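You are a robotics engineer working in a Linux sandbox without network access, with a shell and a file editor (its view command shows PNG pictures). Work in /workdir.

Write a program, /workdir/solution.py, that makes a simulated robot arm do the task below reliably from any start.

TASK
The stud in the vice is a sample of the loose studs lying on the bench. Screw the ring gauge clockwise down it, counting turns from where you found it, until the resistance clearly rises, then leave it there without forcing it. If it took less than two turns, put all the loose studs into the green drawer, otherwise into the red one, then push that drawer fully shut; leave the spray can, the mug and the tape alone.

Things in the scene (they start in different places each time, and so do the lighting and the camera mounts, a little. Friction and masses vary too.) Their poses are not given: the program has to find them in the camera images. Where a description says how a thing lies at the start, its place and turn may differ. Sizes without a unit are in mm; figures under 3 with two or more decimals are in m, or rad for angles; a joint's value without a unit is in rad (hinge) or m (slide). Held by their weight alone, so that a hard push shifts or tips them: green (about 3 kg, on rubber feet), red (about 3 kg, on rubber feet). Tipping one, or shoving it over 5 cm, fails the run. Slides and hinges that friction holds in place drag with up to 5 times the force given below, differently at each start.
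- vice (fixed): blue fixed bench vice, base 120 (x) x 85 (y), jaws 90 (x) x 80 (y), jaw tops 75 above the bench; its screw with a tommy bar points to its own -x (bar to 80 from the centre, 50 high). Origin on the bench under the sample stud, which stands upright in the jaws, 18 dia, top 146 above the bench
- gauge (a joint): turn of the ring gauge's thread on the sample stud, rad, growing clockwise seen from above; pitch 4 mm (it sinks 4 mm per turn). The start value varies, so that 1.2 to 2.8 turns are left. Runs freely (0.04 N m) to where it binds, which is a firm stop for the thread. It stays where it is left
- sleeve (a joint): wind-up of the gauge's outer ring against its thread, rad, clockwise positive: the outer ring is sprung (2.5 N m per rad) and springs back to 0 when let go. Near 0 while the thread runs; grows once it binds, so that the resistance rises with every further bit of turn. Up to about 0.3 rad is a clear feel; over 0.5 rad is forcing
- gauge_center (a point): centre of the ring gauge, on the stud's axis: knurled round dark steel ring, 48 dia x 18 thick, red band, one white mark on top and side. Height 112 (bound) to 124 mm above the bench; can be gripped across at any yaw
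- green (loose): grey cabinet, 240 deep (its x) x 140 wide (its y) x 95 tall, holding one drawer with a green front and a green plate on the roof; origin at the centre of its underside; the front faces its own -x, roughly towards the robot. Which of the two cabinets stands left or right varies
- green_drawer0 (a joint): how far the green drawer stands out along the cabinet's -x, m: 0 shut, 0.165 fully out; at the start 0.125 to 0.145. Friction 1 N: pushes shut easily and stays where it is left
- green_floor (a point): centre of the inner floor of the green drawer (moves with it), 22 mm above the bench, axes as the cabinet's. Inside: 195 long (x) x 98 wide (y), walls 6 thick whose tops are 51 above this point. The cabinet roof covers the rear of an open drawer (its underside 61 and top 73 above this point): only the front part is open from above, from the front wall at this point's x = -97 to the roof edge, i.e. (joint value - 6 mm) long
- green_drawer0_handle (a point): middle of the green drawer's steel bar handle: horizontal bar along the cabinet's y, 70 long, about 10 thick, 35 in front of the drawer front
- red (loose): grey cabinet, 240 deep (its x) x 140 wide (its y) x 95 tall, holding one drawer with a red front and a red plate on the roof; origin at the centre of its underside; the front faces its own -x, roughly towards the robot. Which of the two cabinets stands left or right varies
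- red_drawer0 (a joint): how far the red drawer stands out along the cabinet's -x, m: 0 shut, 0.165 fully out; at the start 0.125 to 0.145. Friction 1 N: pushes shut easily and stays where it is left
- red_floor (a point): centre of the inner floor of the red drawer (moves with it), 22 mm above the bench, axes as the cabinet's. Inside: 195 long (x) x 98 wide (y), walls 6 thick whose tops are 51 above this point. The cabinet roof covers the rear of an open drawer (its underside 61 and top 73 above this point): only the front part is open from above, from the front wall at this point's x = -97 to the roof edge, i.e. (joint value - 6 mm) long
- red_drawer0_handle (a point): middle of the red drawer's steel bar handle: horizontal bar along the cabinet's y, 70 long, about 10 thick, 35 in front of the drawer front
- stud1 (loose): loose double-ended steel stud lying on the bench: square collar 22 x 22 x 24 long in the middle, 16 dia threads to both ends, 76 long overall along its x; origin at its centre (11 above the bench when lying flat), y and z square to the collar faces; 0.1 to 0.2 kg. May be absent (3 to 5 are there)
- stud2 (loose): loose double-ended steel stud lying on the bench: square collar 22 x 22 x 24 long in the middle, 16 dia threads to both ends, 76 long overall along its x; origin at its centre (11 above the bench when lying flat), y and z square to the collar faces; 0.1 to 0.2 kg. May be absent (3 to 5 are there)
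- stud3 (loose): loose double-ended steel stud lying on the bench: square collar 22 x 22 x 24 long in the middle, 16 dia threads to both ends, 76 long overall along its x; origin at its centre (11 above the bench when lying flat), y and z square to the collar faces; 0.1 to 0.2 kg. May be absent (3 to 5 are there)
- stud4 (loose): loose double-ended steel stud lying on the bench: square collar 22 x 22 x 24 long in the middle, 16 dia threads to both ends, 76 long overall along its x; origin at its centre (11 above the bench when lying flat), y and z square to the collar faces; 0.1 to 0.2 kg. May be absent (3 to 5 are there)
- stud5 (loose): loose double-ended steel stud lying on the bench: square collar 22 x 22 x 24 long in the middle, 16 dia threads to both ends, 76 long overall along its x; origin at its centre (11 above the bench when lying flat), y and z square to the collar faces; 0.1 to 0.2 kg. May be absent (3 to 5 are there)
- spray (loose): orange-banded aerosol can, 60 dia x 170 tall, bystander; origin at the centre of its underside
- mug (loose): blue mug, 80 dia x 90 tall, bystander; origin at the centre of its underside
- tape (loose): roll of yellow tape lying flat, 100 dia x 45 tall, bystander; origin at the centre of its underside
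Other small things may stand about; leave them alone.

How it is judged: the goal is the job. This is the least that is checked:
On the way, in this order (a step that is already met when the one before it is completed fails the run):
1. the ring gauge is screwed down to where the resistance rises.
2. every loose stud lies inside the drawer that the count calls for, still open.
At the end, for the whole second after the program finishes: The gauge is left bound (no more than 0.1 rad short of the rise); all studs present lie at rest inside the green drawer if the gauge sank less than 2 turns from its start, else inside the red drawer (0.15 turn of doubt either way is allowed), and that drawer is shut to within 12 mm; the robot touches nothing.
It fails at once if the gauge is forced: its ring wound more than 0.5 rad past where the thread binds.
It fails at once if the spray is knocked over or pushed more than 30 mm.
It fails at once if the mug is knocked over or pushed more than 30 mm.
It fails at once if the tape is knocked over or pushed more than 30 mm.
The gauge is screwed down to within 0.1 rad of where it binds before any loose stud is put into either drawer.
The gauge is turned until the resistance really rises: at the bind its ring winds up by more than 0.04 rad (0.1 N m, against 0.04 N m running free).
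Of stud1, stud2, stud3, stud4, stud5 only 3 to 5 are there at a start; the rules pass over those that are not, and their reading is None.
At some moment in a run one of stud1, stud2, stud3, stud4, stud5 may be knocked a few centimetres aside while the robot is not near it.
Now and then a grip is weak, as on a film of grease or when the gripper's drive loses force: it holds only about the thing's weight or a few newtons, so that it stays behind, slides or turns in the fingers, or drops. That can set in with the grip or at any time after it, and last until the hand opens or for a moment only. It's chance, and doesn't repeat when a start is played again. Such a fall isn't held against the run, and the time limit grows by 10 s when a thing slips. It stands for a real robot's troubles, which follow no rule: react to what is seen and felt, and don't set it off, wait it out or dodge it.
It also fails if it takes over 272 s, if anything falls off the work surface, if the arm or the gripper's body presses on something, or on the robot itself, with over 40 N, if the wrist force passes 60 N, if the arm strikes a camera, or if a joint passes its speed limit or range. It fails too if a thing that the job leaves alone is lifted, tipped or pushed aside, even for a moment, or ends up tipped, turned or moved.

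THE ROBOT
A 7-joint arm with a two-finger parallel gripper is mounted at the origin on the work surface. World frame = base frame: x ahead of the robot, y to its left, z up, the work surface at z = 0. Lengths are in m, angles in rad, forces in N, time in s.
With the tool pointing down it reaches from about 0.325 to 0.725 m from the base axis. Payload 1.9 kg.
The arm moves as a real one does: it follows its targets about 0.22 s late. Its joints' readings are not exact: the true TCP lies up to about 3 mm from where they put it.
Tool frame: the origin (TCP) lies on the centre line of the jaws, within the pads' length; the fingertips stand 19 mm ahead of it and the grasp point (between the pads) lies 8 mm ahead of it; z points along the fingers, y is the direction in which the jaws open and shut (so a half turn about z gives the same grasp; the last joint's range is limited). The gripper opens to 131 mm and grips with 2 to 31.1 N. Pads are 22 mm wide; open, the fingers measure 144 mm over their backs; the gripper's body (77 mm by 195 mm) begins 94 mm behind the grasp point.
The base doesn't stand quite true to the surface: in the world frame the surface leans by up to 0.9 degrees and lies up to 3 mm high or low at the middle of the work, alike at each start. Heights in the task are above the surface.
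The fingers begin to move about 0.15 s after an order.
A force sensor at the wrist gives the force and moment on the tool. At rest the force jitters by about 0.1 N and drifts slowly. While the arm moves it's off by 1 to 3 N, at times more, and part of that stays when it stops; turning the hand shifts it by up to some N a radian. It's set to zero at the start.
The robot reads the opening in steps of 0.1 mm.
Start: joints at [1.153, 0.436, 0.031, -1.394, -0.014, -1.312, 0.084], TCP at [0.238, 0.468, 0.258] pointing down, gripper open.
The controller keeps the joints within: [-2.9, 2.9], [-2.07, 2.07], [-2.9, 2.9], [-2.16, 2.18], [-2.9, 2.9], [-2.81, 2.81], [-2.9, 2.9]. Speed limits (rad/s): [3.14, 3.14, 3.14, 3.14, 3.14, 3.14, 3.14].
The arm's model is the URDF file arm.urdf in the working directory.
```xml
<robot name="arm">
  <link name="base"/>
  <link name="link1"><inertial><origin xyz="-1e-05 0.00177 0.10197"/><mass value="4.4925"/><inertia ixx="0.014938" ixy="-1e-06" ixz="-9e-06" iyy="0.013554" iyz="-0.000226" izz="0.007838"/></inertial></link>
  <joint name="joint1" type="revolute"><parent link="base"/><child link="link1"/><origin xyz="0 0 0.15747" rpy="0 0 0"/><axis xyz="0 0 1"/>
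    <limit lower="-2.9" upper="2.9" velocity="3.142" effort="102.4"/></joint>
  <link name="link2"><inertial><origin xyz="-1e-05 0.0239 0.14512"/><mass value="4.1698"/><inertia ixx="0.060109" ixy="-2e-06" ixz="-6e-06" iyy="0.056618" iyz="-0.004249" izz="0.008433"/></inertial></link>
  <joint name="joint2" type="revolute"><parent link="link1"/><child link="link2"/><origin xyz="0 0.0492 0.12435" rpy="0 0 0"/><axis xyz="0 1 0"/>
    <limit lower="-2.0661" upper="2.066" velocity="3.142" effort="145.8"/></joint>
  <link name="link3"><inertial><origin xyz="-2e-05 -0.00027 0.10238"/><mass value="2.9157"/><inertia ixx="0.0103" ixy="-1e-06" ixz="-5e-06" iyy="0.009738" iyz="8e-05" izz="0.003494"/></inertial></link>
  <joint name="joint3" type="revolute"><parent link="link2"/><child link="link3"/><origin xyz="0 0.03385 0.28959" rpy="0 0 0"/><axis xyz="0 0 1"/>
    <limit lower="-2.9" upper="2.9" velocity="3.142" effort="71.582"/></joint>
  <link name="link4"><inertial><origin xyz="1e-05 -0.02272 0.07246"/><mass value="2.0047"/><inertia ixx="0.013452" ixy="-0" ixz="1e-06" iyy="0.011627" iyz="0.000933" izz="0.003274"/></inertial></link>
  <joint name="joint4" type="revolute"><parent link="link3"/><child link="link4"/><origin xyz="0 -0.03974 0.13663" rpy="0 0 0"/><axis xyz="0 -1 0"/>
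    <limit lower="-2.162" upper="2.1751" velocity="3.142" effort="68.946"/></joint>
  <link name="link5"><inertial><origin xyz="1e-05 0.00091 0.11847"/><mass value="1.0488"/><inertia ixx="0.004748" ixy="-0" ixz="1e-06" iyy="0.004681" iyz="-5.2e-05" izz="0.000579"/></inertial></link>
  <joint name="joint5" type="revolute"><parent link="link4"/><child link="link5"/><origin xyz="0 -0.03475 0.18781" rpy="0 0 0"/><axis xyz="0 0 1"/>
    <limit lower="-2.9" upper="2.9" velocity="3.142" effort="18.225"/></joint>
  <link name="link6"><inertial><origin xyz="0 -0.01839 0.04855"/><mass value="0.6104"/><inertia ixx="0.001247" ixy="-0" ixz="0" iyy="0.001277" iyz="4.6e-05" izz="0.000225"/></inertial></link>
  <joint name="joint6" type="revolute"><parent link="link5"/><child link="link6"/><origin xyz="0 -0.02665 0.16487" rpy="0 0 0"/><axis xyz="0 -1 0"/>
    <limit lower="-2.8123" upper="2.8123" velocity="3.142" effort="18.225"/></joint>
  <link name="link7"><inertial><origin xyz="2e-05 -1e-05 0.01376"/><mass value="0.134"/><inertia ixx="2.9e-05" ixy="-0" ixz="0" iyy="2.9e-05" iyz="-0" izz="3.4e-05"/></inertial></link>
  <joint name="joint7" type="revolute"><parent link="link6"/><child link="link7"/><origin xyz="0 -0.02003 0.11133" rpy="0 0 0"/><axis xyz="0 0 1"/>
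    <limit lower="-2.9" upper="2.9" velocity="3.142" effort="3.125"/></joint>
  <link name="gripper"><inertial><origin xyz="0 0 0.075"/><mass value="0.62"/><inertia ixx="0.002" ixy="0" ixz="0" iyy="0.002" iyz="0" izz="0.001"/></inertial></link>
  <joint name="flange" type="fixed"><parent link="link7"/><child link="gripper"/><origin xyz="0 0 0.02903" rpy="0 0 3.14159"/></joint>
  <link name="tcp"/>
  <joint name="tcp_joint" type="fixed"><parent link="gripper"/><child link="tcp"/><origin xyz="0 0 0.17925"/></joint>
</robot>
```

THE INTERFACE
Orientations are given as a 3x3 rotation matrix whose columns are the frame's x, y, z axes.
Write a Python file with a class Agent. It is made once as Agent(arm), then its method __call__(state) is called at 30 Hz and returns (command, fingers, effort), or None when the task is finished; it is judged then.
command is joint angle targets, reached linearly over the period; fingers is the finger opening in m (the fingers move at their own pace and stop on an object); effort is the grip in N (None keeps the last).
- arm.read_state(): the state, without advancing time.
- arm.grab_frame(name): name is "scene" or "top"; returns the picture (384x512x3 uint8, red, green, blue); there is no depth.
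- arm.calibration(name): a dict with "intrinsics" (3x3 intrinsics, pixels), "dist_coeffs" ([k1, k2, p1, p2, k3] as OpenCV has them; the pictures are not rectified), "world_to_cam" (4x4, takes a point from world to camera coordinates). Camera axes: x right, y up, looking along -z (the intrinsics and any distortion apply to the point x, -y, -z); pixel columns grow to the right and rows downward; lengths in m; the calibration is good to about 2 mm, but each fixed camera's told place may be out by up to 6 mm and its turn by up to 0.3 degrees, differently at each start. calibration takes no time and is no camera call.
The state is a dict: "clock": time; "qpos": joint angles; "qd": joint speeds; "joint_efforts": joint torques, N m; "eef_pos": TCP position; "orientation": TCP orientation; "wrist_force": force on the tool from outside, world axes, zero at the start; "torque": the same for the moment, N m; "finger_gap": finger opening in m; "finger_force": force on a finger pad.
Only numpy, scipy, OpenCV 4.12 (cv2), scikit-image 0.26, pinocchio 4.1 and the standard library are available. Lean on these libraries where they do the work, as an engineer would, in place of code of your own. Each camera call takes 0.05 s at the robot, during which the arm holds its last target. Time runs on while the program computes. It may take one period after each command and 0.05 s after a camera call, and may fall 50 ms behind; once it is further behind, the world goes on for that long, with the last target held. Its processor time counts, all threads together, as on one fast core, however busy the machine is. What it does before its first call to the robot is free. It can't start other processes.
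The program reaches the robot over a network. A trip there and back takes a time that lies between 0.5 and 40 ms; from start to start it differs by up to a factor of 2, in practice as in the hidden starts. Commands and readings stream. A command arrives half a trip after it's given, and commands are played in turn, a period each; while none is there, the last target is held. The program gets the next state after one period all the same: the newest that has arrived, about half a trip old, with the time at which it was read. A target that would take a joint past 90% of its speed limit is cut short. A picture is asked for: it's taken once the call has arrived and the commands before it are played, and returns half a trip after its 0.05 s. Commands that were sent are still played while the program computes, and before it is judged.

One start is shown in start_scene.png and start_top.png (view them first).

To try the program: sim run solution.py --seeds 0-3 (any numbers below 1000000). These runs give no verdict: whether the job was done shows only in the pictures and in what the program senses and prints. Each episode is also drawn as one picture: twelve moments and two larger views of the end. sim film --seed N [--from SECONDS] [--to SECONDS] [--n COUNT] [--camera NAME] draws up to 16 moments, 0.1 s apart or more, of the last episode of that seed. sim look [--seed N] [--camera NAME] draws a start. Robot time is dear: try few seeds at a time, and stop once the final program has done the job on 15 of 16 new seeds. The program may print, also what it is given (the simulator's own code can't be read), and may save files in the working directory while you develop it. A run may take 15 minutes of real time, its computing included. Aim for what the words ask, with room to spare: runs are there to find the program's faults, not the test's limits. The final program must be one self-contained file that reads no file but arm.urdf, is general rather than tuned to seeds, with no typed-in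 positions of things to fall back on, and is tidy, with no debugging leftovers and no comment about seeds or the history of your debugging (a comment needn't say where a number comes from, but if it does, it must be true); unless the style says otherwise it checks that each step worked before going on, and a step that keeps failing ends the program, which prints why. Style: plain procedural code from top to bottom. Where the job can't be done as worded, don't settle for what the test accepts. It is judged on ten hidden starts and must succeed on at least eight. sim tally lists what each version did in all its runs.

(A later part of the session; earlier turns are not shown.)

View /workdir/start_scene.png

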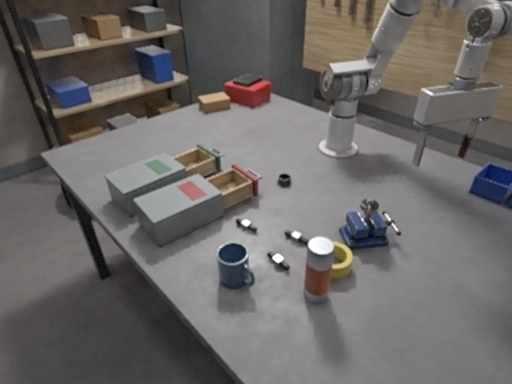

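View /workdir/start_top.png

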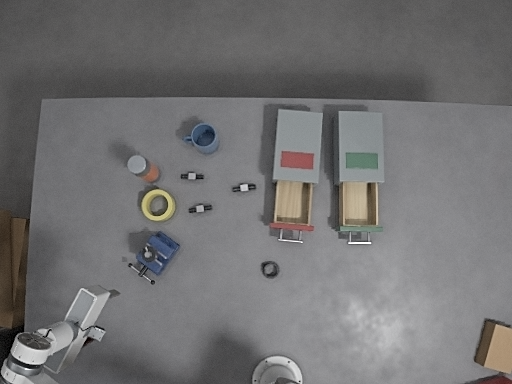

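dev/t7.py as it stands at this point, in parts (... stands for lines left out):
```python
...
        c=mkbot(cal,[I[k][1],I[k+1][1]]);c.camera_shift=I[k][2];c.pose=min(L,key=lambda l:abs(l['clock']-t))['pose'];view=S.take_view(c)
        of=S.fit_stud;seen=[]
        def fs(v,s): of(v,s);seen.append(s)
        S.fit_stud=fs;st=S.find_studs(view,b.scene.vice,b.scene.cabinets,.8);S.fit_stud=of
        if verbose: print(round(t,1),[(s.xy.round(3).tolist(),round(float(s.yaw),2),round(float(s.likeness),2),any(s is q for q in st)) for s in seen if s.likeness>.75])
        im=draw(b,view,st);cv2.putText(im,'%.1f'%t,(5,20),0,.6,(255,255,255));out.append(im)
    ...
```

```bash
cd /workdir/dev; python3 - <<'E'
from ed import *
rep("def find_studs(view, vice, cabinets, least_likeness):","def find_studs(view, vice, cabinets):")
rep("stud.likeness > least_likeness","stud.likeness > FAINTLY_STUD")
rep('"""All the studs in sight:','"""All that looks at least faintly like a stud:')
rep('''    studs = find_studs(view, vice, cabinets, LIKELY_STUD)
''','''    candidates = find_studs(view, vice, cabinets)
    studs = [stud for stud in candidates if stud.likeness > LIKELY_STUD and stud.level == 0]
    lookalikes = [stud.xy for stud in candidates if stud.likeness <= LIKELY_STUD or stud.level > 0]
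''')
rep("studs=studs, heights=heights","studs=studs, lookalikes=lookalikes, heights=heights")
rep("bot.scene.cabinets, FAINTLY_STUD)","bot.scene.cabinets)")
rep('''            tried = any(np.linalg.norm(stud.xy - xy) < 0.01 for xy in ignored)
''','''            ruled_out = count_near(stud.xy, bot.scene.lookalikes) > 0 or count_near(stud.xy, misses) > 1
''')
rep("plausible and not tried","(plausible and not ruled_out)")
rep("or on_free_bench and len(loose) < expected","or (on_free_bench and len(loose) < expected)")
rep("expected, ignored):","expected, misses):")
rep("count - stored, ignored)","count - stored - lost_at_drawer, misses)")
rep("    ignored = []            # places of doubtful studs where the fingers found nothing","    misses = []             # places where a pick failed")
rep("ignored.append","misses.append")
rep('''def rectangle(frame''','''def count_near(xy, places):
    return sum(np.linalg.norm(xy - place) < 0.015 for place in places)


def rectangle(frame''')
rep('''def travel_to(bot, goal):''','''def travel_to(bot, goal, speed=0.5):''')
rep("max(z, goal[2]), *goal[3:]))","max(z, goal[2]), *goal[3:]), speed)")
rep("travel_to(bot, stop)","travel_to(bot, stop, CARRY_SPEED)")
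rep('''    yield from travel_to(bot, pose)
    if holding''','''    yield from travel_to(bot, pose, CARRY_SPEED)
    if holding''')
rep("TOUCH_SPEED = 0.014\n","TOUCH_SPEED = 0.014\nCARRY_SPEED = 0.3\n")
rep('''GAUGE_TOP + 0.024)
        bot.gap = 0.03
        yield from move(bot, pose_at(xy, bot.pose[2], yaw))
''','''GAUGE_TOP + 0.028)
        yield from move(bot, pose_at(xy, bot.pose[2], yaw))
        yield from wait(bot, 0.2)
''')
rep("[(0.036, TOUCH_SPEED)]","[(0.04, TOUCH_SPEED)]")
s=open('t7.py').read().replace("b.scene.cabinets,.8)","b.scene.cabinets)");open('t7.py','w').write(s)
E
cat ../solution.py
```

```bash
cd /workdir; sed -n '/^def travel_to/,$p' solution.py
```

```text
"""Screw the ring gauge down, count its turns, sort the loose studs into the drawer
that the count calls for, and shut that drawer.

Everything that moves the arm is a generator yielding one command per control period,
so that do_job() at the end of the file reads as the job from top to bottom.

A hand pose is [x, y, z, yaw, tilt]. Its position is the pinch point, on the jaws' centre
line just behind the fingertips; yaw is the heading of the tool's x axis, and tilt leans
the hand about the direction in which the jaws move. Units are m, rad, N and s.
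"""
from itertools import combinations, product
from types import SimpleNamespace

import cv2
import numpy as np
import pinocchio as pin
from scipy import ndimage, optimize
from skimage import measure, morphology
from skimage.feature import peak_local_max

cv2.setNumThreads(1)

# Robot
PERIOD = 1 / 30
MODEL = pin.buildModelFromUrdf("arm.urdf")
DATA = MODEL.createData()
TCP = MODEL.getFrameId("tcp")
JOINT_LIMITS = np.array([2.9, 2.07, 2.9, 2.16, 2.9, 2.81, 2.9]) - 0.02
JOINT_SPEEDS = np.array([1.2, 1.0, 1.0, 1.4, 1.8, 1.8, 2.6])
MAX_TWIST = 2.5           # largest yaw of the hand against the arm's heading
PINCH_AHEAD = 0.012       # pinch point ahead of the TCP
TIP_AHEAD = 0.007         # fingertips ahead of the pinch point
PAD_HALF_WIDTH = 0.011
FINGER_THICKNESS = 0.0065
LIGHT_GRIP, FULL_GRIP = 6.0, 31.0
TOUCH_SPEED = 0.014
CARRY_SPEED = 0.3
DOWN = np.array([0.0, 0.0, -1.0])
BENCH_DOUBT = 0.010       # how far the bench may lie from z = 0
HIGH = 0.210              # height at which the fingertips clear everything on the bench
LOW = 0.135               # height at which a carried stud clears the cabinets

# Things
GAUGE_DIAMETER = 0.048
GAUGE_TOP = 0.127
GAUGE_GRIP_HEIGHT = 0.106
SAMPLE_TOP = 0.146
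THREAD_PITCH = 0.004
RING_STIFFNESS = 2.5
BIND_TORQUE = 0.25
STROKE = 4.8
TURN_SPEED = 0.7
STUD_LENGTH = 0.076
COLLAR = 0.022
SPRAY_TOP = 0.170
MUG_TOP = 0.090
ROOF = 0.095
DRAWER_FLOOR = 0.022
DRAWER_WALL = 0.073
PLATE_TO_EDGE = 0.065     # from the middle of the roof plate to the roof's front edge
FRONT_THICKNESS = 0.014
HANDLE_AHEAD = 0.035
FAINTLY_STUD, LIKELY_STUD, SURELY_STUD = 0.8, 0.95, 1.03   # likenesses, see fit_stud
# Places for studs lying across the drawer, measured along it from the middle of its open part.
FLOOR_SLOTS = (0.0, 0.032, -0.032)
UPPER_SLOTS = (0.016, -0.016)

# Plan view: the part of the bench that is searched, in cells
CELL = 0.002
PLAN_X = np.arange(0.22, 0.90, CELL)
PLAN_Y = np.arange(-0.60, 0.64, CELL)


class Failure(Exception):
    """A step that cannot be completed; the message says why."""


# ---------------------------------------------------------------- geometry

def heading(angle):
    return np.array([np.cos(angle), np.sin(angle)])


def wrap(angle, span=2 * np.pi):
    return (angle + span / 2) % span - span / 2


def to_world(frame, u, v):
    """World xy of the points (u, v) given in a frame that has .xy and .yaw."""
    along, across = heading(frame.yaw), heading(frame.yaw + np.pi / 2)
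    return frame.xy + np.multiply.outer(u, along) + np.multiply.outer(v, across)


def to_local(frame, xy):
    offset = xy - frame.xy
    return offset @ heading(frame.yaw), offset @ heading(frame.yaw + np.pi / 2)


def count_near(xy, places):
    return sum(np.linalg.norm(xy - place) < 0.015 for place in places)


def rectangle(frame, u_from, u_to, v_from, v_to):
    return to_world(frame, [u_from, u_to, u_to, u_from], [v_from, v_from, v_to, v_to])


def circle(xy, radius):
    return xy + radius * heading(np.linspace(0, 2 * np.pi, 24, endpoint=False)).T


# ---------------------------------------------------------------- pictures

def take_view(bot):
    """A white-balanced mean of top camera pictures, with the camera's model."""
    picture = np.mean([bot.arm.grab_frame("top") for _ in range(2)], axis=0, dtype=np.float32)
    calibration = bot.arm.calibration("top")
    world_to_cam = np.asarray(calibration["world_to_cam"])
    view = SimpleNamespace(
        rotation=np.diag([1, -1, -1]) @ world_to_cam[:3, :3],
        eye=np.linalg.inv(world_to_cam)[:3, 3] + np.append(bot.camera_shift, 0),
        intrinsics=np.asarray(calibration["intrinsics"]),
        distortion=np.asarray(calibration["dist_coeffs"]))
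    bench = plan_view(view, picture, 0.0)[::4, ::4].reshape(-1, 3)
    view.rgb = (picture + 2) / np.median(bench, axis=0).astype(np.float32)
    view.shade = np.log(view.rgb.mean(axis=2))
    hand = SimpleNamespace(xy=bot.pose[:2], yaw=bot.pose[3])
    view.behind_hand = silhouette(view, rectangle(hand, -0.03, 0.03, -0.1, 0.1), bot.pose[2], bot.pose[2] + 0.18)
    return view


def sample(view, image, xy, z):
    """The values of a camera image at the world points xy (... x 2) at height z."""
    points = np.dstack([xy.reshape(1, -1, 2), np.broadcast_to(z, xy.shape[:-1]).reshape(1, -1)])
    pixels = cv2.projectPoints(points[0] - view.eye, view.rotation, np.zeros(3),
                               view.intrinsics, view.distortion)[0]
    values = ndimage.map_coordinates(image, pixels[:, 0, ::-1].T, order=1, mode="nearest")
    return values.reshape(xy.shape[:-1])


def plan_view(view, image, z):
    """A camera image redrawn on the plan's cells (rows x, columns y), true at height z."""
    cell_to_ray = view.rotation @ np.array([[0, CELL, PLAN_X[0] - view.eye[0]],
                                            [CELL, 0, PLAN_Y[0] - view.eye[1]],
                                            [0, 0, z - view.eye[2]]])
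    maps = cv2.initUndistortRectifyMap(view.intrinsics, view.distortion, np.linalg.inv(cell_to_ray),
                                       np.eye(3), (len(PLAN_Y), len(PLAN_X)), cv2.CV_32FC1)
    return cv2.remap(image, *maps, cv2.INTER_LINEAR, borderMode=cv2.BORDER_REPLICATE)


def cell_to_xy(cells):
    return np.asarray(cells) * CELL + [PLAN_X[0], PLAN_Y[0]]


def along_ray(view, xy, z_from, z_to):
    """Where the line of sight through xy at one height passes another height."""
    return view.eye[:2] + (xy - view.eye[:2]) * (view.eye[2] - z_to) / (view.eye[2] - z_from)


def plan_mask(points):
    """The plan's cells within the convex hull of some world points."""
    cells = np.round((points - cell_to_xy([0, 0]))[:, ::-1] / CELL).astype(np.int32)
    mask = np.zeros((len(PLAN_X), len(PLAN_Y)), np.uint8)
    return cv2.fillConvexPoly(mask, cv2.convexHull(cells), 1).astype(bool)


def silhouette(view, outline, bottom, top):
    """The cells of the bench that an upright prism hides from the camera."""
    return plan_mask(np.vstack([along_ray(view, outline, z, 0.0) for z in (bottom, top)]))


def distance_to(mask):
    return cv2.distanceTransform((~mask).astype(np.uint8), cv2.DIST_L2, 5) * CELL


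def tint(view, colour):
    """An image of how strongly each pixel shows a colour, whatever its brightness."""
    r, g, b = view.rgb.transpose(2, 0, 1)
    excess = {"blue": b - np.maximum(r, g),
              "yellow": np.minimum(r, g) - b,
              "orange": np.minimum(r - g, 3 * (g - b)),
              "any": np.maximum(np.maximum(r, g), b) - np.minimum(np.minimum(r, g), b)}[colour]
    return excess / (r + g + b + 0.3)


def blobs(view, colour, z, threshold):
    """The patches of a colour, taken to lie at height z."""
    strength = cv2.GaussianBlur(plan_view(view, tint(view, colour), z), (0, 0), 1.0)
    return [SimpleNamespace(points=cell_to_xy(region.coords), xy=cell_to_xy(region.centroid),
                            area=region.area * CELL ** 2, strength=region.intensity_mean)
            for region in measure.regionprops(measure.label(strength > threshold), strength)
            if region.area * CELL ** 2 > 5e-4]


# ---------------------------------------------------------------- finding things

def wood_span(wood, steps, level):
    """Where a profile of wood tint first and last rises above a level."""
    above = steps[wood > level]
    return (above[0], above[-1]) if len(above) else (0.0, 0.0)


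def fit_cabinet(view, patch):
    """A cabinet's frame, at the middle of its roof's front edge, from its open drawer's bare wood.

    The wood is matte, whereas glare can wash out the roof and its plate.
    """
    wood = tint(view, "yellow")
    turn = cv2.minAreaRect(patch.points.astype(np.float32) * 1000)[2]
    cabinet = SimpleNamespace(xy=patch.xy, yaw=wrap(np.radians(turn), np.pi / 2),
                              wood_level=patch.strength / 2)
    steps = np.arange(-0.085, 0.085, 0.0005)
    for _ in range(2):
        middles = []
        for station in (-0.035, 0.035):
            points = to_world(cabinet, *np.meshgrid(station + np.linspace(-0.015, 0.015, 7), steps))
            across = sample(view, wood, points, 0.045).mean(axis=1)
            middles.append(np.mean(wood_span(across, steps, cabinet.wood_level)))
        cabinet.xy = to_world(cabinet, 0.0, np.mean(middles))
        cabinet.yaw += (middles[1] - middles[0]) / 0.07
    points = to_world(cabinet, *np.meshgrid(1.2 * steps, np.linspace(-0.04, 0.04, 17)))
    front, edge = wood_span(sample(view, wood, points, 0.085).mean(axis=0), 1.2 * steps, cabinet.wood_level)
    cabinet.xy, cabinet.opening = to_world(cabinet, edge, 0.0), edge - front
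    return cabinet


def find_cabinets(view):
    """Both cabinets by colour, while their drawers are open and empty."""
    patches = sorted(blobs(view, "yellow", 0.045, 0.03), key=lambda patch: -patch.area)[:2]
    if len(patches) < 2 or patches[1].area < 0.011:
        raise Failure("cannot see two open drawers")
    red_less_green = view.rgb[..., 0] - view.rgb[..., 1]

    def redness(cabinet):
        across = np.linspace(-0.035, 0.035, 9)
        plate = to_world(cabinet, PLATE_TO_EDGE, across)
        front = to_world(cabinet, -cabinet.opening - FRONT_THICKNESS / 2, across)
        return sample(view, red_less_green, np.vstack([plate, front]), 0.09).mean()

    green, red = sorted((fit_cabinet(view, patch) for patch in patches), key=redness)
    if redness(red) - redness(green) < 0.08:
        raise Failure("cannot tell the green drawer from the red one")

    # The plate's place across the cabinet, where it shows, gives a better yaw than the wood alone.
    steps = np.arange(-0.075, 0.0751, 0.001)
    plate_profile = np.repeat([-1, 1, 0, 1, -1], [10, 10, 77, 10, 10]) / 20
    for cabinet, colour, sign in ((green, "green", -1), (red, "red", 1)):
        cabinet.colour = colour
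        points = to_world(cabinet, *np.meshgrid(PLATE_TO_EDGE + np.linspace(-0.015, 0.015, 7), steps))
        across = sign * sample(view, red_less_green, points, ROOF).mean(axis=1)
        contrast = np.correlate(across, plate_profile)
        if contrast.max() > 0.04:
            turn = 0.001 * (contrast.argmax() - len(contrast) // 2) / (PLATE_TO_EDGE + cabinet.opening / 2)
            cabinet.xy = to_world(cabinet, 0.0, turn * cabinet.opening / 2)
            cabinet.yaw += turn
    return green, red


def drawer_opening(view, cabinet):
    """How far a drawer stands out now: the length of wood that shows."""
    steps = np.arange(-0.18, 0.015, 0.0005)
    points = to_world(cabinet, *np.meshgrid(steps, np.linspace(-0.055, 0.055, 23)))
    wood = np.percentile(sample(view, tint(view, "yellow"), points, 0.085), 70, axis=0)
    return -wood_span(wood, steps, cabinet.wood_level)[0]


def find_vice(view):
    """The vice's frame: a bright stud top in a dark ring, within a large blue patch."""
    angles = heading(np.linspace(0, 2 * np.pi, 20, endpoint=False)).T
    blue = tint(view, "blue")

    def around(image, centres, radius, z):
        return sample(view, image, centres[:, None] + radius * angles, z)

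    def gauge_score(centres):
        top = np.percentile(around(view.shade, centres, 0.005, SAMPLE_TOP), 25, axis=1)
        ring = np.percentile(around(view.shade, centres, 0.017, GAUGE_TOP), 70, axis=1)
        ring_blue = around(blue, centres, 0.018, GAUGE_TOP).mean(axis=1)
        jaws_blue = around(blue, centres, 0.030, GAUGE_TOP).mean(axis=1)
        return top - ring + 5 * (jaws_blue - 2 * np.abs(ring_blue))

    blue_cells = (plan_view(view, blue, 0.05) > 0.03).astype(np.float32)
    blue_share = cv2.blur(blue_cells, (round(0.11 / CELL),) * 2)
    guesses = cell_to_xy(peak_local_max(blue_share, min_distance=25, threshold_abs=0.2, num_peaks=2))
    if not len(guesses):
        raise Failure("cannot see the vice")
    steps = np.array(list(product(np.linspace(-1, 1, 29), repeat=2)))
    centres = (guesses[:, None] + 0.03 * steps).reshape(-1, 2)
    scores = gauge_score(centres)
    if scores.max() < 0.2:
        raise Failure("cannot see the gauge on the vice")

    centres = centres[scores.argmax()] + 0.005 * steps
    edge = (around(view.shade, centres, 0.007, SAMPLE_TOP)
            - around(view.shade, centres, 0.012, SAMPLE_TOP))
    xy = centres[np.sort(edge, axis=1)[:, 3:].mean(axis=1).argmax()]

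    def bar_shade(yaw):
        """Darkest where the screw and the two knobs of the tommy bar are."""
        points = to_world(SimpleNamespace(xy=xy, yaw=yaw),
                          [-0.068, -0.080, -0.080, -0.080], [0, 0, -0.044, 0.044])
        return np.sum(sample(view, view.shade, points, 0.05) + 8 * sample(view, blue, points, 0.05))

    return SimpleNamespace(xy=xy, yaw=min(np.radians(np.arange(0, 360, 2)), key=bar_shade))


def stud_at(view, cell, yaw, cabinets):
    """A stud seen in a cell of the plan, with the level it lies on; None where none can lie."""
    xy = cell_to_xy(cell)
    for cabinet in cabinets:
        reach_across = STUD_LENGTH / 2 * abs(np.sin(yaw - cabinet.yaw))
        places = [(ROOF, None, 0.012, 0.228, 0.055),
                  (DRAWER_FLOOR, cabinet.colour, 0.012 - cabinet.opening, 0.0, min(0.055 - reach_across, 0.043))]
        for level, drawer, u_from, u_to, half_width in places:
            centre = along_ray(view, xy, COLLAR / 2, level + COLLAR / 2)
            u, v = to_local(cabinet, centre)
            if u_from < u < u_to and abs(v) < half_width:
                return SimpleNamespace(xy=centre, yaw=yaw, level=level, drawer=drawer)
        if any(silhouette(view, outline, 0.0, top)[tuple(cell)] for outline, top in cabinet_solids(cabinet)):
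            return None
    steel = to_world(SimpleNamespace(xy=xy, yaw=yaw), np.linspace(-0.025, 0.025, 9), 0.0)
    if sample(view, tint(view, "any"), steel, COLLAR / 2).mean() > 0.03:
        return None
    return SimpleNamespace(xy=xy, yaw=yaw, level=0.0, drawer=None)


def stud_score(shade_at):
    """How much darker the threaded ends are than the collar and than their surroundings.

    shade_at(points) gives the mean shade at points (along, across) in the stud's frame.
    """
    collar = shade_at([(-0.006, -0.005), (-0.006, 0.005), (0.006, -0.005), (0.006, 0.005)])
    ends = [shade_at([(side * u, v) for u in (0.018, 0.026, 0.034) for v in (-0.004, 0.004)])
            for side in (-1, 1)]
    around = shade_at([(u, v) for u in (-0.026, 0.026) for v in (-0.015, 0.015)] + [(-0.045, 0), (0.045, 0)])
    return np.minimum(collar - np.maximum(*ends), around - (ends[0] + ends[1]) / 2)
< truncated lines 336-744 >
...t is, and feel whether the resistance stays.
            angle = bot.state["qpos"][6] - start_joint + 0.03
            yield from command(bot, turned_by(angle))
            yield from wait(bot, 0.4)
            _, moment = yield from wait(bot, 0.2)
            rise = moment[2] - running
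            bound = rise > 0.7 * BIND_TORQUE
    if bound:
        print(f"the resistance rose by {rise:.2f} N m")
        # Ease off most of the ring's wind-up, but not so much that the thread could turn back.
        angle -= rise / RING_STIFFNESS
        yield from move(bot, turned_by(angle + 0.04))
    yield from wait(bot, 0.3)
    yield from set_fingers(bot, 0.08)
    return angle, bound


def screw_gauge_down(bot, xy, first_yaw):
    """Screw the gauge down to where it binds; returns the number of turns that took.

    The fingers can slip on the ring, so the hand's count is checked against how far it sank.
    """
    top_before = yield from feel_gauge_top(bot, xy, first_yaw)
    yield from set_fingers(bot, 0.08)
    counted = 0.0
    for _ in range(8):
        yield from move(bot, pose_at(xy, GAUGE_GRIP_HEIGHT, first_yaw))
        yield from wait(bot, 0.3)
        angle, bound = yield from turn_gauge(bot)
        counted += angle / (2 * np.pi)
        if bound:
            break
    else:
        raise Failure("the gauge does not bind")
    sunk = (top_before - (yield from feel_gauge_top(bot, xy, first_yaw))) / THREAD_PITCH
    print(f"the hand made {counted:.2f} turns and the gauge sank by {sunk:.2f} turns")
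    return sunk if sunk < counted - 0.08 else counted


# ---------------------------------------------------------------- the studs

def pinch_height(tilt):
    """The height of the pinch point over a surface that the fingertips touch."""
    return TIP_AHEAD * np.cos(tilt) + PAD_HALF_WIDTH * abs(np.sin(tilt))


def heights_around(bot, stud, studs):
    """The height map with all the studs in it but one."""
    return with_solids(bot.scene.heights, stud_solids(other for other in studs if other is not stud))


def plan_grasp(bot, stud, studs):
    """The best way to take a stud, by its collar or by its ends; None if there is no room for the hand.

    Upright across the collar is preferred, as only that grasp goes directly into the drawer.
    """
    points = obstacle_points(heights_around(bot, stud, studs), stud.xy, stud.level)
    grasps = []
    for lean, width in product(np.radians([0, 15, 30]), (COLLAR, STUD_LENGTH)):
        direct = lean == 0 and width == COLLAR
        yaws = equivalent_yaws(stud.xy, stud.yaw + np.pi / 2 * (width == STUD_LENGTH))
        for yaw, tilt, play in product(yaws, {lean, -lean}, (0.010, 0.007, 0.005, 0.003)):
            pose = pose_at(stud.xy, stud.level + pinch_height(tilt), yaw, tilt)
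            clearance = hand_clearance(points, pose, width + 2 * play)
            if clearance > 0.002:
                merit = (min(clearance, play) + 0.1 * min(clearance, 0.02) + 0.006 * direct
                         - 0.004 * lean - 0.0003 * (yaw != yaws[0]))
                grasps.append(SimpleNamespace(stud=stud, pose=pose, width=width, gap=width + 2 * play,
                                              direct=direct, clearance=clearance, merit=merit))
    grasps.sort(key=lambda grasp: -grasp.merit)
    return next((grasp for grasp in grasps if can_reach(bot, grasp.pose)), None)


def holding(bot, grasp):
    return abs(bot.state["finger_gap"] - grasp.width) < 0.008


def pick_up(bot, grasp):
    """Feel down to the surface beside a stud, grip it and lift it; returns whether it is held."""
    bot.gap = grasp.gap
    yield from travel_to(bot, grasp.pose)
    careful_from = MUG_TOP if grasp.clearance < 0.007 else COLLAR
    yield from move_to_height(bot, min(grasp.pose[2] + careful_from + BENCH_DOUBT, max(bot.pose[2], LOW)))
    legs = [(bot.pose[2] - grasp.pose[2] - BENCH_DOUBT, 0.024), (2 * BENCH_DOUBT + 0.003, TOUCH_SPEED)]
    yield from feel_along(bot, DOWN, legs, 3.0)
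    if bot.pose[2] > grasp.pose[2] + BENCH_DOUBT + 0.002:
        print("the fingers came down on something")
        return False
    yield from move_to_height(bot, bot.pose[2] + 0.0015)
    yield from wait(bot, 0.1)
    gap = yield from set_fingers(bot, 0.0)
    if abs(gap - grasp.width) > 0.003:
        print(f"the fingers closed to {gap * 1000:.0f} mm, which is not a good grip")
        yield from set_fingers(bot, grasp.gap)
        return False
    yield from move_to_height(bot, max(LOW, grasp.stud.level + 0.05))
    if not holding(bot, grasp):
        print("the stud slipped out as it was lifted")
    return holding(bot, grasp)


def let_go(bot, grasp):
    yield from wait(bot, 0.15)
    yield from set_fingers(bot, grasp.width + 0.006)


def set_aside(bot, grasp, studs):
    """Lay the held stud on a free part of the bench, where it can be taken by its collar."""
    heights = heights_around(bot, grasp.stud, studs)
    room = np.minimum(distance_to(heights > 0), distance_to(heights > 0.1) - 0.06)
    cells = cell_to_xy(np.moveaxis(np.indices(heights.shape), 0, -1))
    merit = np.minimum(room, 0.075) - 0.03 * np.linalg.norm(cells - bot.pose[:2], axis=2)
    merit[(np.abs(np.linalg.norm(cells, axis=2) - 0.54) > 0.11) | (cells[..., 0] < 0.35)] = -np.inf
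    xy = cells[np.unravel_index(merit.argmax(), merit.shape)]
    tilt = bot.pose[4]
    poses = [pose_at(xy, pinch_height(tilt), np.arctan2(xy[1], xy[0]) + twist, tilt)
             for twist in (0.0, 0.8, -0.8, 1.6, -1.6)]
    points = obstacle_points(heights, xy, 0.0)
    poses.sort(key=lambda pose: -min(hand_clearance(points, pose, grasp.gap), 0.015))
    pose = next((pose for pose in poses if can_reach(bot, pose)), None)
    if pose is None:
        raise Failure("there is no place to lay a stud down")
    yield from travel_to(bot, pose, CARRY_SPEED)
    if holding(bot, grasp):
        yield from move_to_height(bot, pose[2] + 0.045)
        yield from feel_along(bot, DOWN, [(0.03, 0.024), (0.018 + BENCH_DOUBT, TOUCH_SPEED)], 3.0)
        yield from let_go(bot, grasp)


def carry_round(bot, grasp, goal, other):
    """Carry the held stud to above a pose, round the other drawer and not over it; False if it is lost."""
    start = bot.pose
    (_, v_start), (_, v_goal) = to_local(other, start[:2]), to_local(other, goal[:2])
    stops = []
    if v_start * v_goal < 0 and abs(v_start) > 0.07:
        front = -other.opening - FRONT_THICKNESS - HANDLE_AHEAD - 0.025
        for share, v in ((0.5, v_start), (0.9, v_goal)):
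            xy = to_world(other, front, np.copysign(0.09, v))
            xy *= max(1, 0.40 / np.linalg.norm(xy))
            stops.append(pose_at(xy, LOW, start[3] + share * (goal[3] - start[3])))
    for stop in stops + [goal]:
        yield from travel_to(bot, stop, CARRY_SPEED)
        if not holding(bot, grasp):
            return False
    return True


def slot_position(drawer, slot):
    return to_world(drawer, slot - (drawer.opening - 0.006) / 2, 0.0)


def put_in_drawer(bot, grasp, drawer, other, slots, aim_shift):
    """Lay the held stud across the drawer in the first slot that has room; returns that slot or None."""
    for slot in slots:
        xy = slot_position(drawer, slot) + aim_shift
        yaw = min(equivalent_yaws(xy, drawer.yaw + np.pi / 2), key=lambda yaw: abs(yaw - bot.pose[3]))
        if not (yield from carry_round(bot, grasp, pose_at(xy, LOW, yaw), other)):
            break
        on_floor = DRAWER_FLOOR + TIP_AHEAD + 0.0015
        slow_from = on_floor + BENCH_DOUBT + COLLAR * (slot in UPPER_SLOTS)
        yield from move_to_height(bot, ROOF + TIP_AHEAD + BENCH_DOUBT)
        legs = [(bot.pose[2] - slow_from, 0.035), (slow_from - on_floor + BENCH_DOUBT + 0.003, TOUCH_SPEED)]
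        yield from feel_along(bot, DOWN, legs, 3.5)
        if not holding(bot, grasp):
            break
        if bot.pose[2] < on_floor + COLLAR + BENCH_DOUBT:
            yield from let_go(bot, grasp)
            return slot
        print("the stud met something on its way into the drawer")
        yield from move_to_height(bot, LOW)
    else:
        return None
    print("the stud slipped out on the way")
    return None


def look_for_studs(bot, colour, expected, misses):
    """Step back and return all the studs in sight, and those of them not yet in the drawer.

    Faint ones, such as a stud touching another, count only to make up the number expected
    outside the drawer. If none of those shows, the arm swings aside for a second look.
    """
    bearing = None
    for _ in range(2):
        view = yield from step_back_and_look(bot, bearing)
        studs, loose = [], []
        for stud in find_studs(view, bot.scene.vice, bot.scene.cabinets):
            ruled_out = count_near(stud.xy, bot.scene.lookalikes) > 0 or count_near(stud.xy, misses) > 1
            on_free_bench = not bot.scene.heights[plan_mask(stud_outline(stud, -0.004))].any()
            plausible = stud.likeness > LIKELY_STUD or (on_free_bench and len(loose) < expected)
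            if stud.likeness > SURELY_STUD or (plausible and not ruled_out):
                studs.append(stud)
                if stud.drawer != colour:
                    loose.append(stud)
        if loose or expected <= 0:
            break
        bearing = np.copysign(1.1, -bot.pose[1])
    for cabinet in bot.scene.cabinets:
        cabinet.opening = drawer_opening(view, cabinet)
    return studs, loose


def store_studs(bot, drawer, other):
    """Put every loose stud into a drawer, looking afresh before each one."""
    count = sum(stud.likeness > SURELY_STUD for stud in bot.scene.studs)
    slots, stored, setbacks = list(FLOOR_SLOTS + UPPER_SLOTS), 0, 0
    aim_shift = np.zeros(2)
    misses = []             # places where a pick failed
    lost_at_drawer = 0      # studs that slipped out over the drawer, and so may lie in it
    while setbacks < 8:
        studs, loose = yield from look_for_studs(bot, drawer.colour, count - stored - lost_at_drawer, misses)
        inside = [stud for stud in studs if stud.drawer == drawer.colour]
        if stored == len(inside) == 1 and not aim_shift.any():
            # The first stud shows where the hand really goes at this end of the bench.
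            miss = slot_position(drawer, slots[-1]) - inside[0].xy
            if np.linalg.norm(miss) < 0.012:
                aim_shift = miss
        if len(inside) > stored:
            # One fell in by itself: fill the places on the floor that are farthest from it first.
            slots.sort(key=lambda slot: slot in UPPER_SLOTS or any(
                np.linalg.norm(slot_position(drawer, slot) - stud.xy) < COLLAR for stud in inside))

        grasps = [grasp for grasp in (plan_grasp(bot, stud, studs) for stud in loose) if grasp]
        if not grasps:
            if any(stud.likeness > SURELY_STUD for stud in loose):
                raise Failure("there is no room for the hand at a stud")
            if max(stored + lost_at_drawer, len(inside)) < count:
                raise Failure("a stud is neither in the drawer nor in sight")
            return
        grasp = max(grasps, key=lambda grasp: (grasp.stud.likeness > SURELY_STUD, grasp.merit))

        slot = None
        if not (yield from pick_up(bot, grasp)):
            misses.append(grasp.stud.xy)
        elif grasp.direct:
            slot = yield from put_in_drawer(bot, grasp, drawer, other, slots, aim_shift)
            if slot is None and holding(bot, grasp):
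                yield from set_aside(bot, grasp, studs)
            elif slot is None and abs(to_local(drawer, bot.pose[:2])[1]) < 0.03:
                lost_at_drawer += 1
        else:
            yield from set_aside(bot, grasp, studs)
        if slot is None:
            setbacks += 1
        else:
            stored += 1
            slots.append(slots.pop(slots.index(slot)))
    raise Failure("the studs keep failing to get into the drawer")


# ---------------------------------------------------------------- the drawer

def shut_drawer(bot, drawer):
    """Push on the handle with closed fingers until the drawer stops, and check that it is shut."""
    for _ in range(3):
        run_up = 0.02
        handle = -drawer.opening - FRONT_THICKNESS - HANDLE_AHEAD - 0.005
        xy = to_world(drawer, handle - PAD_HALF_WIDTH - run_up, 0.0)
        poses = [pose_at(xy, 0.044, drawer.yaw, tilt) for tilt in (0.0, -0.15, -0.3)]
        pose = next((pose for pose in poses if can_reach(bot, pose)), None)
        if pose is None:
            raise Failure("the drawer's handle is out of reach")
        bot.gap = 0.0
        yield from travel_to(bot, pose)
        yield from move_to_height(bot, 0.08)
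        if (yield from feel_along(bot, DOWN, [(bot.pose[2] - pose[2], 0.03)], 5.0)):
            raise Failure("the fingers ran into something in front of the drawer")
        inward = np.append(heading(drawer.yaw), 0)
        legs = [(run_up + 0.008, 0.025), (max(drawer.opening - 0.02, 0), 0.04), (0.045, 0.012)]
        stopped = yield from feel_along(bot, inward, legs, 10.0)
        yield from move(bot, bot.pose - np.append(0.015 * inward, [0, 0]))
        drawer.opening = drawer_opening((yield from step_back_and_look(bot)), drawer)
        if stopped and drawer.opening < 0.006:
            return
    raise Failure(f"the {drawer.colour} drawer stays {drawer.opening * 1000:.0f} mm open")


# ---------------------------------------------------------------- the job

def do_job(bot):
    bot.joints = np.array(bot.state["qpos"])
    rotation = bot.state["orientation"]
    bot.pose = np.array([*measured_pinch(bot), np.arctan2(rotation[1, 0], rotation[0, 0]), 0.0])
    bot.gap, bot.grip = bot.state["finger_gap"], FULL_GRIP
    bot.camera_shift = np.zeros(2)

    first_view = take_view(bot)
    bot.scene = map_scene(first_view)
    print(f"{len(bot.scene.studs)} loose studs in sight")

    # Where the gauge is felt to be, against where it is seen, corrects the camera's place.
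    seen_xy = bot.scene.vice.xy
    first_yaw = np.arctan2(seen_xy[1], seen_xy[0]) + STROKE / 2
    gauge_xy = yield from centre_on_gauge(bot, seen_xy, first_yaw)
    bot.camera_shift = gauge_xy - seen_xy
    first_view.eye[:2] += bot.camera_shift
    bot.scene = map_scene(first_view)

    turns = yield from screw_gauge_down(bot, gauge_xy, first_yaw)
    green, red = bot.scene.cabinets
    drawer, other = (green, red) if turns < 2 else (red, green)
    print(f"the gauge took {turns:.2f} turns: the studs go into the {drawer.colour} drawer")

    yield from store_studs(bot, drawer, other)
    yield from shut_drawer(bot, drawer)
    print(f"done: the {drawer.colour} drawer is shut")


class Agent:
    def __init__(self, arm):
        self.bot = SimpleNamespace(arm=arm)
        self.job = do_job(self.bot)

    def __call__(self, state):
        self.bot.state = state
        try:
            return next(self.job, None)
        except Failure as failure:
            print(f"stopped: {failure}")
            return None
```

```text
def travel_to(bot, goal, speed=0.5):
    """Go over the things on the bench to above a pose."""
    z = travel_height(bot.scene.heights, bot.pose, goal)
    if bot.pose[2] < z - 0.002:
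        yield from move_to_height(bot, z)
    yield from move(bot, pose_at(goal[:2], max(z, goal[2]), *goal[3:]), speed)


def step_back_and_look(bot, bearing=None):
    """Draw the hand up and in towards the base, out of the camera's way, and take a view."""
    if bearing is None:
        bearing = np.arctan2(bot.pose[1], bot.pose[0])
    yield from travel_to(bot, pose_at(0.29 * heading(bearing), 0.24, bearing))
    yield from wait(bot, 0.3)
    return take_view(bot)


# ---------------------------------------------------------------- the gauge

def centre_on_gauge(bot, xy, yaw):
    """Straddle the gauge, and find its axis by pinching it lightly from two directions in turn.

    Off centre, one finger meets the ring first and stops there or draws the hand over: the
    opening and the arm's give say how far off the hand was, the wrist force to which side.
    """
    bot.gap = 0.09
    yield from travel_to(bot, pose_at(xy, GAUGE_GRIP_HEIGHT, yaw))
    yield from move_to_height(bot, GAUGE_TOP + 0.025)
    if (yield from feel_along(bot, DOWN, [(bot.pose[2] - GAUGE_GRIP_HEIGHT, 0.04)], 6.0)):
        raise Failure("the fingers ran into something at the gauge")
    for attempt in range(8):
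        yield from move(bot, pose_at(xy, GAUGE_GRIP_HEIGHT, yaw - np.pi / 2 * (attempt % 2)))
        yield from wait(bot, 0.3)
        rest_force, _ = yield from wait(bot, 0.13)
        yield from set_fingers(bot, 0.0, LIGHT_GRIP)
        force, _ = yield from wait(bot, 0.2)
        excess = bot.state["finger_gap"] - GAUGE_DIAMETER
        if excess < -0.01:
            raise Failure("the gauge is not between the fingers")
        jaw = heading(bot.pose[3] + np.pi / 2)
        side = np.sign((force - rest_force)[:2] @ jaw)
        error = (measured_pinch(bot)[:2] - xy) @ jaw + side * max(excess, 0) / 2
        xy = xy + error * jaw
        yield from set_fingers(bot, 0.08, LIGHT_GRIP)
        if attempt > 0 and abs(error) < 0.0015:
            return xy
    raise Failure("cannot centre the hand on the gauge")


def feel_gauge_top(bot, xy, yaw):
    """The height of the hand when its fingertips rest on the ring, on both sides of the sample stud."""
    for _ in range(3):
        yield from move_to_height(bot, GAUGE_TOP + 0.028)
        yield from move(bot, pose_at(xy, bot.pose[2], yaw))
        yield from wait(bot, 0.2)
        yield from set_fingers(bot, 0.03)
        rest_force, _ = yield from wait(bot, 0.2)
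        touched = yield from feel_along(bot, DOWN, [(0.04, TOUCH_SPEED)], 3.0)
        yield from move_to_height(bot, bot.pose[2] - 0.0015)
        yield from wait(bot, 0.5)
        force, _ = yield from wait(bot, 0.13)
        height = measured_pinch(bot)[2]
        yield from move_to_height(bot, height + 0.006)
        yield from wait(bot, 0.2)
        if touched and force[2] - rest_force[2] > 2.0:
            return height
    raise Failure("cannot feel the top of the gauge")


def turn_gauge(bot):
    """Grip the gauge and turn it clockwise for one stroke, or until it binds, then let go.

    Returns how far the hand turned the thread, and whether the resistance rose.
    """
    if abs((yield from set_fingers(bot, 0.0)) - GAUGE_DIAMETER) > 0.004:
        raise Failure("the fingers did not close on the gauge")
    _, rest_moment = yield from wait(bot, 0.2)
    start, start_joint = bot.pose, bot.state["qpos"][6]

    def turned_by(angle):
        return start - angle * np.array([0, 0, THREAD_PITCH / (2 * np.pi), 1, 0])

    # The sensor's zero shifts as the hand turns, so a rise is taken against the moments just before.
    moments = [rest_moment[2]] * 30
    angle, bound = 0.0, False
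    while angle < STROKE and not bound:
        angle += TURN_SPEED * PERIOD
        yield from command(bot, turned_by(angle))
        moments.append(bot.state["torque"][2])
        running = np.median(moments[-30:-10])
        if moments[-1] - running > BIND_TORQUE:
            # The arm lags its target: call it back to where it is, and feel whether the resistance stays.
            angle = bot.state["qpos"][6] - start_joint + 0.03
            yield from command(bot, turned_by(angle))
            yield from wait(bot, 0.4)
            _, moment = yield from wait(bot, 0.2)
            rise = moment[2] - running
            bound = rise > 0.7 * BIND_TORQUE
    if bound:
        print(f"the resistance rose by {rise:.2f} N m")
        # Ease off most of the ring's wind-up, but not so much that the thread could turn back.
        angle -= rise / RING_STIFFNESS
        yield from move(bot, turned_by(angle + 0.04))
    yield from wait(bot, 0.3)
    yield from set_fingers(bot, 0.08)
    return angle, bound


def screw_gauge_down(bot, xy, first_yaw):
    """Screw the gauge down to where it binds; returns the number of turns that took.

    The fingers can slip on the ring, so the hand's count is checked against how far it sank.
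    """
    top_before = yield from feel_gauge_top(bot, xy, first_yaw)
    yield from set_fingers(bot, 0.08)
    counted = 0.0
    for _ in range(8):
        yield from move(bot, pose_at(xy, GAUGE_GRIP_HEIGHT, first_yaw))
        yield from wait(bot, 0.3)
        angle, bound = yield from turn_gauge(bot)
        counted += angle / (2 * np.pi)
        if bound:
            break
    else:
        raise Failure("the gauge does not bind")
    sunk = (top_before - (yield from feel_gauge_top(bot, xy, first_yaw))) / THREAD_PITCH
    print(f"the hand made {counted:.2f} turns and the gauge sank by {sunk:.2f} turns")
    return sunk if sunk < counted - 0.08 else counted


# ---------------------------------------------------------------- the studs

def pinch_height(tilt):
    """The height of the pinch point over a surface that the fingertips touch."""
    return TIP_AHEAD * np.cos(tilt) + PAD_HALF_WIDTH * abs(np.sin(tilt))


def heights_around(bot, stud, studs):
    """The height map with all the studs in it but one."""
    return with_solids(bot.scene.heights, stud_solids(other for other in studs if other is not stud))


def plan_grasp(bot, stud, studs):
    """The best way to take a stud, by its collar or by its ends; None if there is no room for the hand.

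    Upright across the collar is preferred, as only that grasp goes directly into the drawer.
    """
    points = obstacle_points(heights_around(bot, stud, studs), stud.xy, stud.level)
    grasps = []
    for lean, width in product(np.radians([0, 15, 30]), (COLLAR, STUD_LENGTH)):
        direct = lean == 0 and width == COLLAR
        yaws = equivalent_yaws(stud.xy, stud.yaw + np.pi / 2 * (width == STUD_LENGTH))
        for yaw, tilt, play in product(yaws, {lean, -lean}, (0.010, 0.007, 0.005, 0.003)):
            pose = pose_at(stud.xy, stud.level + pinch_height(tilt), yaw, tilt)
            clearance = hand_clearance(points, pose, width + 2 * play)
            if clearance > 0.002:
                merit = (min(clearance, play) + 0.1 * min(clearance, 0.02) + 0.006 * direct
                         - 0.004 * lean - 0.0003 * (yaw != yaws[0]))
                grasps.append(SimpleNamespace(stud=stud, pose=pose, width=width, gap=width + 2 * play,
                                              direct=direct, clearance=clearance, merit=merit))
    grasps.sort(key=lambda grasp: -grasp.merit)
    return next((grasp for grasp in grasps if can_reach(bot, grasp.pose)), None)


def holding(bot, grasp):
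    return abs(bot.state["finger_gap"] - grasp.width) < 0.008


def pick_up(bot, grasp):
    """Feel down to the surface beside a stud, grip it and lift it; returns whether it is held."""
    bot.gap = grasp.gap
    yield from travel_to(bot, grasp.pose)
    careful_from = MUG_TOP if grasp.clearance < 0.007 else COLLAR
    yield from move_to_height(bot, min(grasp.pose[2] + careful_from + BENCH_DOUBT, max(bot.pose[2], LOW)))
    legs = [(bot.pose[2] - grasp.pose[2] - BENCH_DOUBT, 0.024), (2 * BENCH_DOUBT + 0.003, TOUCH_SPEED)]
    yield from feel_along(bot, DOWN, legs, 3.0)
    if bot.pose[2] > grasp.pose[2] + BENCH_DOUBT + 0.002:
        print("the fingers came down on something")
        return False
    yield from move_to_height(bot, bot.pose[2] + 0.0015)
    yield from wait(bot, 0.1)
    gap = yield from set_fingers(bot, 0.0)
    if abs(gap - grasp.width) > 0.003:
        print(f"the fingers closed to {gap * 1000:.0f} mm, which is not a good grip")
        yield from set_fingers(bot, grasp.gap)
        return False
    yield from move_to_height(bot, max(LOW, grasp.stud.level + 0.05))
    if not holding(bot, grasp):
        print("the stud slipped out as it was lifted")
    return holding(bot, grasp)


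def let_go(bot, grasp):
    yield from wait(bot, 0.15)
    yield from set_fingers(bot, grasp.width + 0.006)


def set_aside(bot, grasp, studs):
    """Lay the held stud on a free part of the bench, where it can be taken by its collar."""
    heights = heights_around(bot, grasp.stud, studs)
    room = np.minimum(distance_to(heights > 0), distance_to(heights > 0.1) - 0.06)
    cells = cell_to_xy(np.moveaxis(np.indices(heights.shape), 0, -1))
    merit = np.minimum(room, 0.075) - 0.03 * np.linalg.norm(cells - bot.pose[:2], axis=2)
    merit[(np.abs(np.linalg.norm(cells, axis=2) - 0.54) > 0.11) | (cells[..., 0] < 0.35)] = -np.inf
    xy = cells[np.unravel_index(merit.argmax(), merit.shape)]
    tilt = bot.pose[4]
    poses = [pose_at(xy, pinch_height(tilt), np.arctan2(xy[1], xy[0]) + twist, tilt)
             for twist in (0.0, 0.8, -0.8, 1.6, -1.6)]
    points = obstacle_points(heights, xy, 0.0)
    poses.sort(key=lambda pose: -min(hand_clearance(points, pose, grasp.gap), 0.015))
    pose = next((pose for pose in poses if can_reach(bot, pose)), None)
    if pose is None:
        raise Failure("there is no place to lay a stud down")
    yield from travel_to(bot, pose, CARRY_SPEED)
    if holding(bot, grasp):
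        yield from move_to_height(bot, pose[2] + 0.045)
        yield from feel_along(bot, DOWN, [(0.03, 0.024), (0.018 + BENCH_DOUBT, TOUCH_SPEED)], 3.0)
        yield from let_go(bot, grasp)


def carry_round(bot, grasp, goal, other):
    """Carry the held stud to above a pose, round the other drawer and not over it; False if it is lost."""
    start = bot.pose
    (_, v_start), (_, v_goal) = to_local(other, start[:2]), to_local(other, goal[:2])
    stops = []
    if v_start * v_goal < 0 and abs(v_start) > 0.07:
        front = -other.opening - FRONT_THICKNESS - HANDLE_AHEAD - 0.025
        for share, v in ((0.5, v_start), (0.9, v_goal)):
            xy = to_world(other, front, np.copysign(0.09, v))
            xy *= max(1, 0.40 / np.linalg.norm(xy))
            stops.append(pose_at(xy, LOW, start[3] + share * (goal[3] - start[3])))
    for stop in stops + [goal]:
        yield from travel_to(bot, stop, CARRY_SPEED)
        if not holding(bot, grasp):
            return False
    return True


def slot_position(drawer, slot):
    return to_world(drawer, slot - (drawer.opening - 0.006) / 2, 0.0)


def put_in_drawer(bot, grasp, drawer, other, slots, aim_shift):
    """Lay the held stud across the drawer in the first slot that has room; returns that slot or None."""
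    for slot in slots:
        xy = slot_position(drawer, slot) + aim_shift
        yaw = min(equivalent_yaws(xy, drawer.yaw + np.pi / 2), key=lambda yaw: abs(yaw - bot.pose[3]))
        if not (yield from carry_round(bot, grasp, pose_at(xy, LOW, yaw), other)):
            break
        on_floor = DRAWER_FLOOR + TIP_AHEAD + 0.0015
        slow_from = on_floor + BENCH_DOUBT + COLLAR * (slot in UPPER_SLOTS)
        yield from move_to_height(bot, ROOF + TIP_AHEAD + BENCH_DOUBT)
        legs = [(bot.pose[2] - slow_from, 0.035), (slow_from - on_floor + BENCH_DOUBT + 0.003, TOUCH_SPEED)]
        yield from feel_along(bot, DOWN, legs, 3.5)
        if not holding(bot, grasp):
            break
        if bot.pose[2] < on_floor + COLLAR + BENCH_DOUBT:
            yield from let_go(bot, grasp)
            return slot
        print("the stud met something on its way into the drawer")
        yield from move_to_height(bot, LOW)
    else:
        return None
    print("the stud slipped out on the way")
    return None


def look_for_studs(bot, colour, expected, misses):
    """Step back and return all the studs in sight, and those of them not yet in the drawer.

    Faint ones, such as a stud touching another, count only to make up the number expected
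    outside the drawer. If none of those shows, the arm swings aside for a second look.
    """
    bearing = None
    for _ in range(2):
        view = yield from step_back_and_look(bot, bearing)
        studs, loose = [], []
        for stud in find_studs(view, bot.scene.vice, bot.scene.cabinets):
            ruled_out = count_near(stud.xy, bot.scene.lookalikes) > 0 or count_near(stud.xy, misses) > 1
            on_free_bench = not bot.scene.heights[plan_mask(stud_outline(stud, -0.004))].any()
            plausible = stud.likeness > LIKELY_STUD or (on_free_bench and len(loose) < expected)
            if stud.likeness > SURELY_STUD or (plausible and not ruled_out):
                studs.append(stud)
                if stud.drawer != colour:
                    loose.append(stud)
        if loose or expected <= 0:
            break
        bearing = np.copysign(1.1, -bot.pose[1])
    for cabinet in bot.scene.cabinets:
        cabinet.opening = drawer_opening(view, cabinet)
    return studs, loose


def store_studs(bot, drawer, other):
    """Put every loose stud into a drawer, looking afresh before each one."""
    count = sum(stud.likeness > SURELY_STUD for stud in bot.scene.studs)
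    slots, stored, setbacks = list(FLOOR_SLOTS + UPPER_SLOTS), 0, 0
    aim_shift = np.zeros(2)
    misses = []             # places where a pick failed
    lost_at_drawer = 0      # studs that slipped out over the drawer, and so may lie in it
    while setbacks < 8:
        studs, loose = yield from look_for_studs(bot, drawer.colour, count - stored - lost_at_drawer, misses)
        inside = [stud for stud in studs if stud.drawer == drawer.colour]
        if stored == len(inside) == 1 and not aim_shift.any():
            # The first stud shows where the hand really goes at this end of the bench.
            miss = slot_position(drawer, slots[-1]) - inside[0].xy
            if np.linalg.norm(miss) < 0.012:
                aim_shift = miss
        if len(inside) > stored:
            # One fell in by itself: fill the places on the floor that are farthest from it first.
            slots.sort(key=lambda slot: slot in UPPER_SLOTS or any(
                np.linalg.norm(slot_position(drawer, slot) - stud.xy) < COLLAR for stud in inside))

        grasps = [grasp for grasp in (plan_grasp(bot, stud, studs) for stud in loose) if grasp]
        if not grasps:
            if any(stud.likeness > SURELY_STUD for stud in loose):
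                raise Failure("there is no room for the hand at a stud")
            if max(stored + lost_at_drawer, len(inside)) < count:
                raise Failure("a stud is neither in the drawer nor in sight")
            return
        grasp = max(grasps, key=lambda grasp: (grasp.stud.likeness > SURELY_STUD, grasp.merit))

        slot = None
        if not (yield from pick_up(bot, grasp)):
            misses.append(grasp.stud.xy)
        elif grasp.direct:
            slot = yield from put_in_drawer(bot, grasp, drawer, other, slots, aim_shift)
            if slot is None and holding(bot, grasp):
                yield from set_aside(bot, grasp, studs)
            elif slot is None and abs(to_local(drawer, bot.pose[:2])[1]) < 0.03:
                lost_at_drawer += 1
        else:
            yield from set_aside(bot, grasp, studs)
        if slot is None:
            setbacks += 1
        else:
            stored += 1
            slots.append(slots.pop(slots.index(slot)))
    raise Failure("the studs keep failing to get into the drawer")


# ---------------------------------------------------------------- the drawer

def shut_drawer(bot, drawer):
    """Push on the handle with closed fingers until the drawer stops, and check that it is shut."""
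    for _ in range(3):
        run_up = 0.02
        handle = -drawer.opening - FRONT_THICKNESS - HANDLE_AHEAD - 0.005
        xy = to_world(drawer, handle - PAD_HALF_WIDTH - run_up, 0.0)
        poses = [pose_at(xy, 0.044, drawer.yaw, tilt) for tilt in (0.0, -0.15, -0.3)]
        pose = next((pose for pose in poses if can_reach(bot, pose)), None)
        if pose is None:
            raise Failure("the drawer's handle is out of reach")
        bot.gap = 0.0
        yield from travel_to(bot, pose)
        yield from move_to_height(bot, 0.08)
        if (yield from feel_along(bot, DOWN, [(bot.pose[2] - pose[2], 0.03)], 5.0)):
            raise Failure("the fingers ran into something in front of the drawer")
        inward = np.append(heading(drawer.yaw), 0)
        legs = [(run_up + 0.008, 0.025), (max(drawer.opening - 0.02, 0), 0.04), (0.045, 0.012)]
        stopped = yield from feel_along(bot, inward, legs, 10.0)
        yield from move(bot, bot.pose - np.append(0.015 * inward, [0, 0]))
        drawer.opening = drawer_opening((yield from step_back_and_look(bot)), drawer)
        if stopped and drawer.opening < 0.006:
            return
    raise Failure(f"the {drawer.colour} drawer stays {drawer.opening * 1000:.0f} mm open")


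# ---------------------------------------------------------------- the job

def do_job(bot):
    bot.joints = np.array(bot.state["qpos"])
    rotation = bot.state["orientation"]
    bot.pose = np.array([*measured_pinch(bot), np.arctan2(rotation[1, 0], rotation[0, 0]), 0.0])
    bot.gap, bot.grip = bot.state["finger_gap"], FULL_GRIP
    bot.camera_shift = np.zeros(2)

    first_view = take_view(bot)
    bot.scene = map_scene(first_view)
    print(f"{len(bot.scene.studs)} loose studs in sight")

    # Where the gauge is felt to be, against where it is seen, corrects the camera's place.
    seen_xy = bot.scene.vice.xy
    first_yaw = np.arctan2(seen_xy[1], seen_xy[0]) + STROKE / 2
    gauge_xy = yield from centre_on_gauge(bot, seen_xy, first_yaw)
    bot.camera_shift = gauge_xy - seen_xy
    first_view.eye[:2] += bot.camera_shift
    bot.scene = map_scene(first_view)

    turns = yield from screw_gauge_down(bot, gauge_xy, first_yaw)
    green, red = bot.scene.cabinets
    drawer, other = (green, red) if turns < 2 else (red, green)
    print(f"the gauge took {turns:.2f} turns: the studs go into the {drawer.colour} drawer")

    yield from store_studs(bot, drawer, other)
    yield from shut_drawer(bot, drawer)
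    print(f"done: the {drawer.colour} drawer is shut")


class Agent:
    def __init__(self, arm):
        self.bot = SimpleNamespace(arm=arm)
        self.job = do_job(self.bot)

    def __call__(self, state):
        self.bot.state = state
        try:
            return next(self.job, None)
        except Failure as failure:
            print(f"stopped: {failure}")
            return None
```

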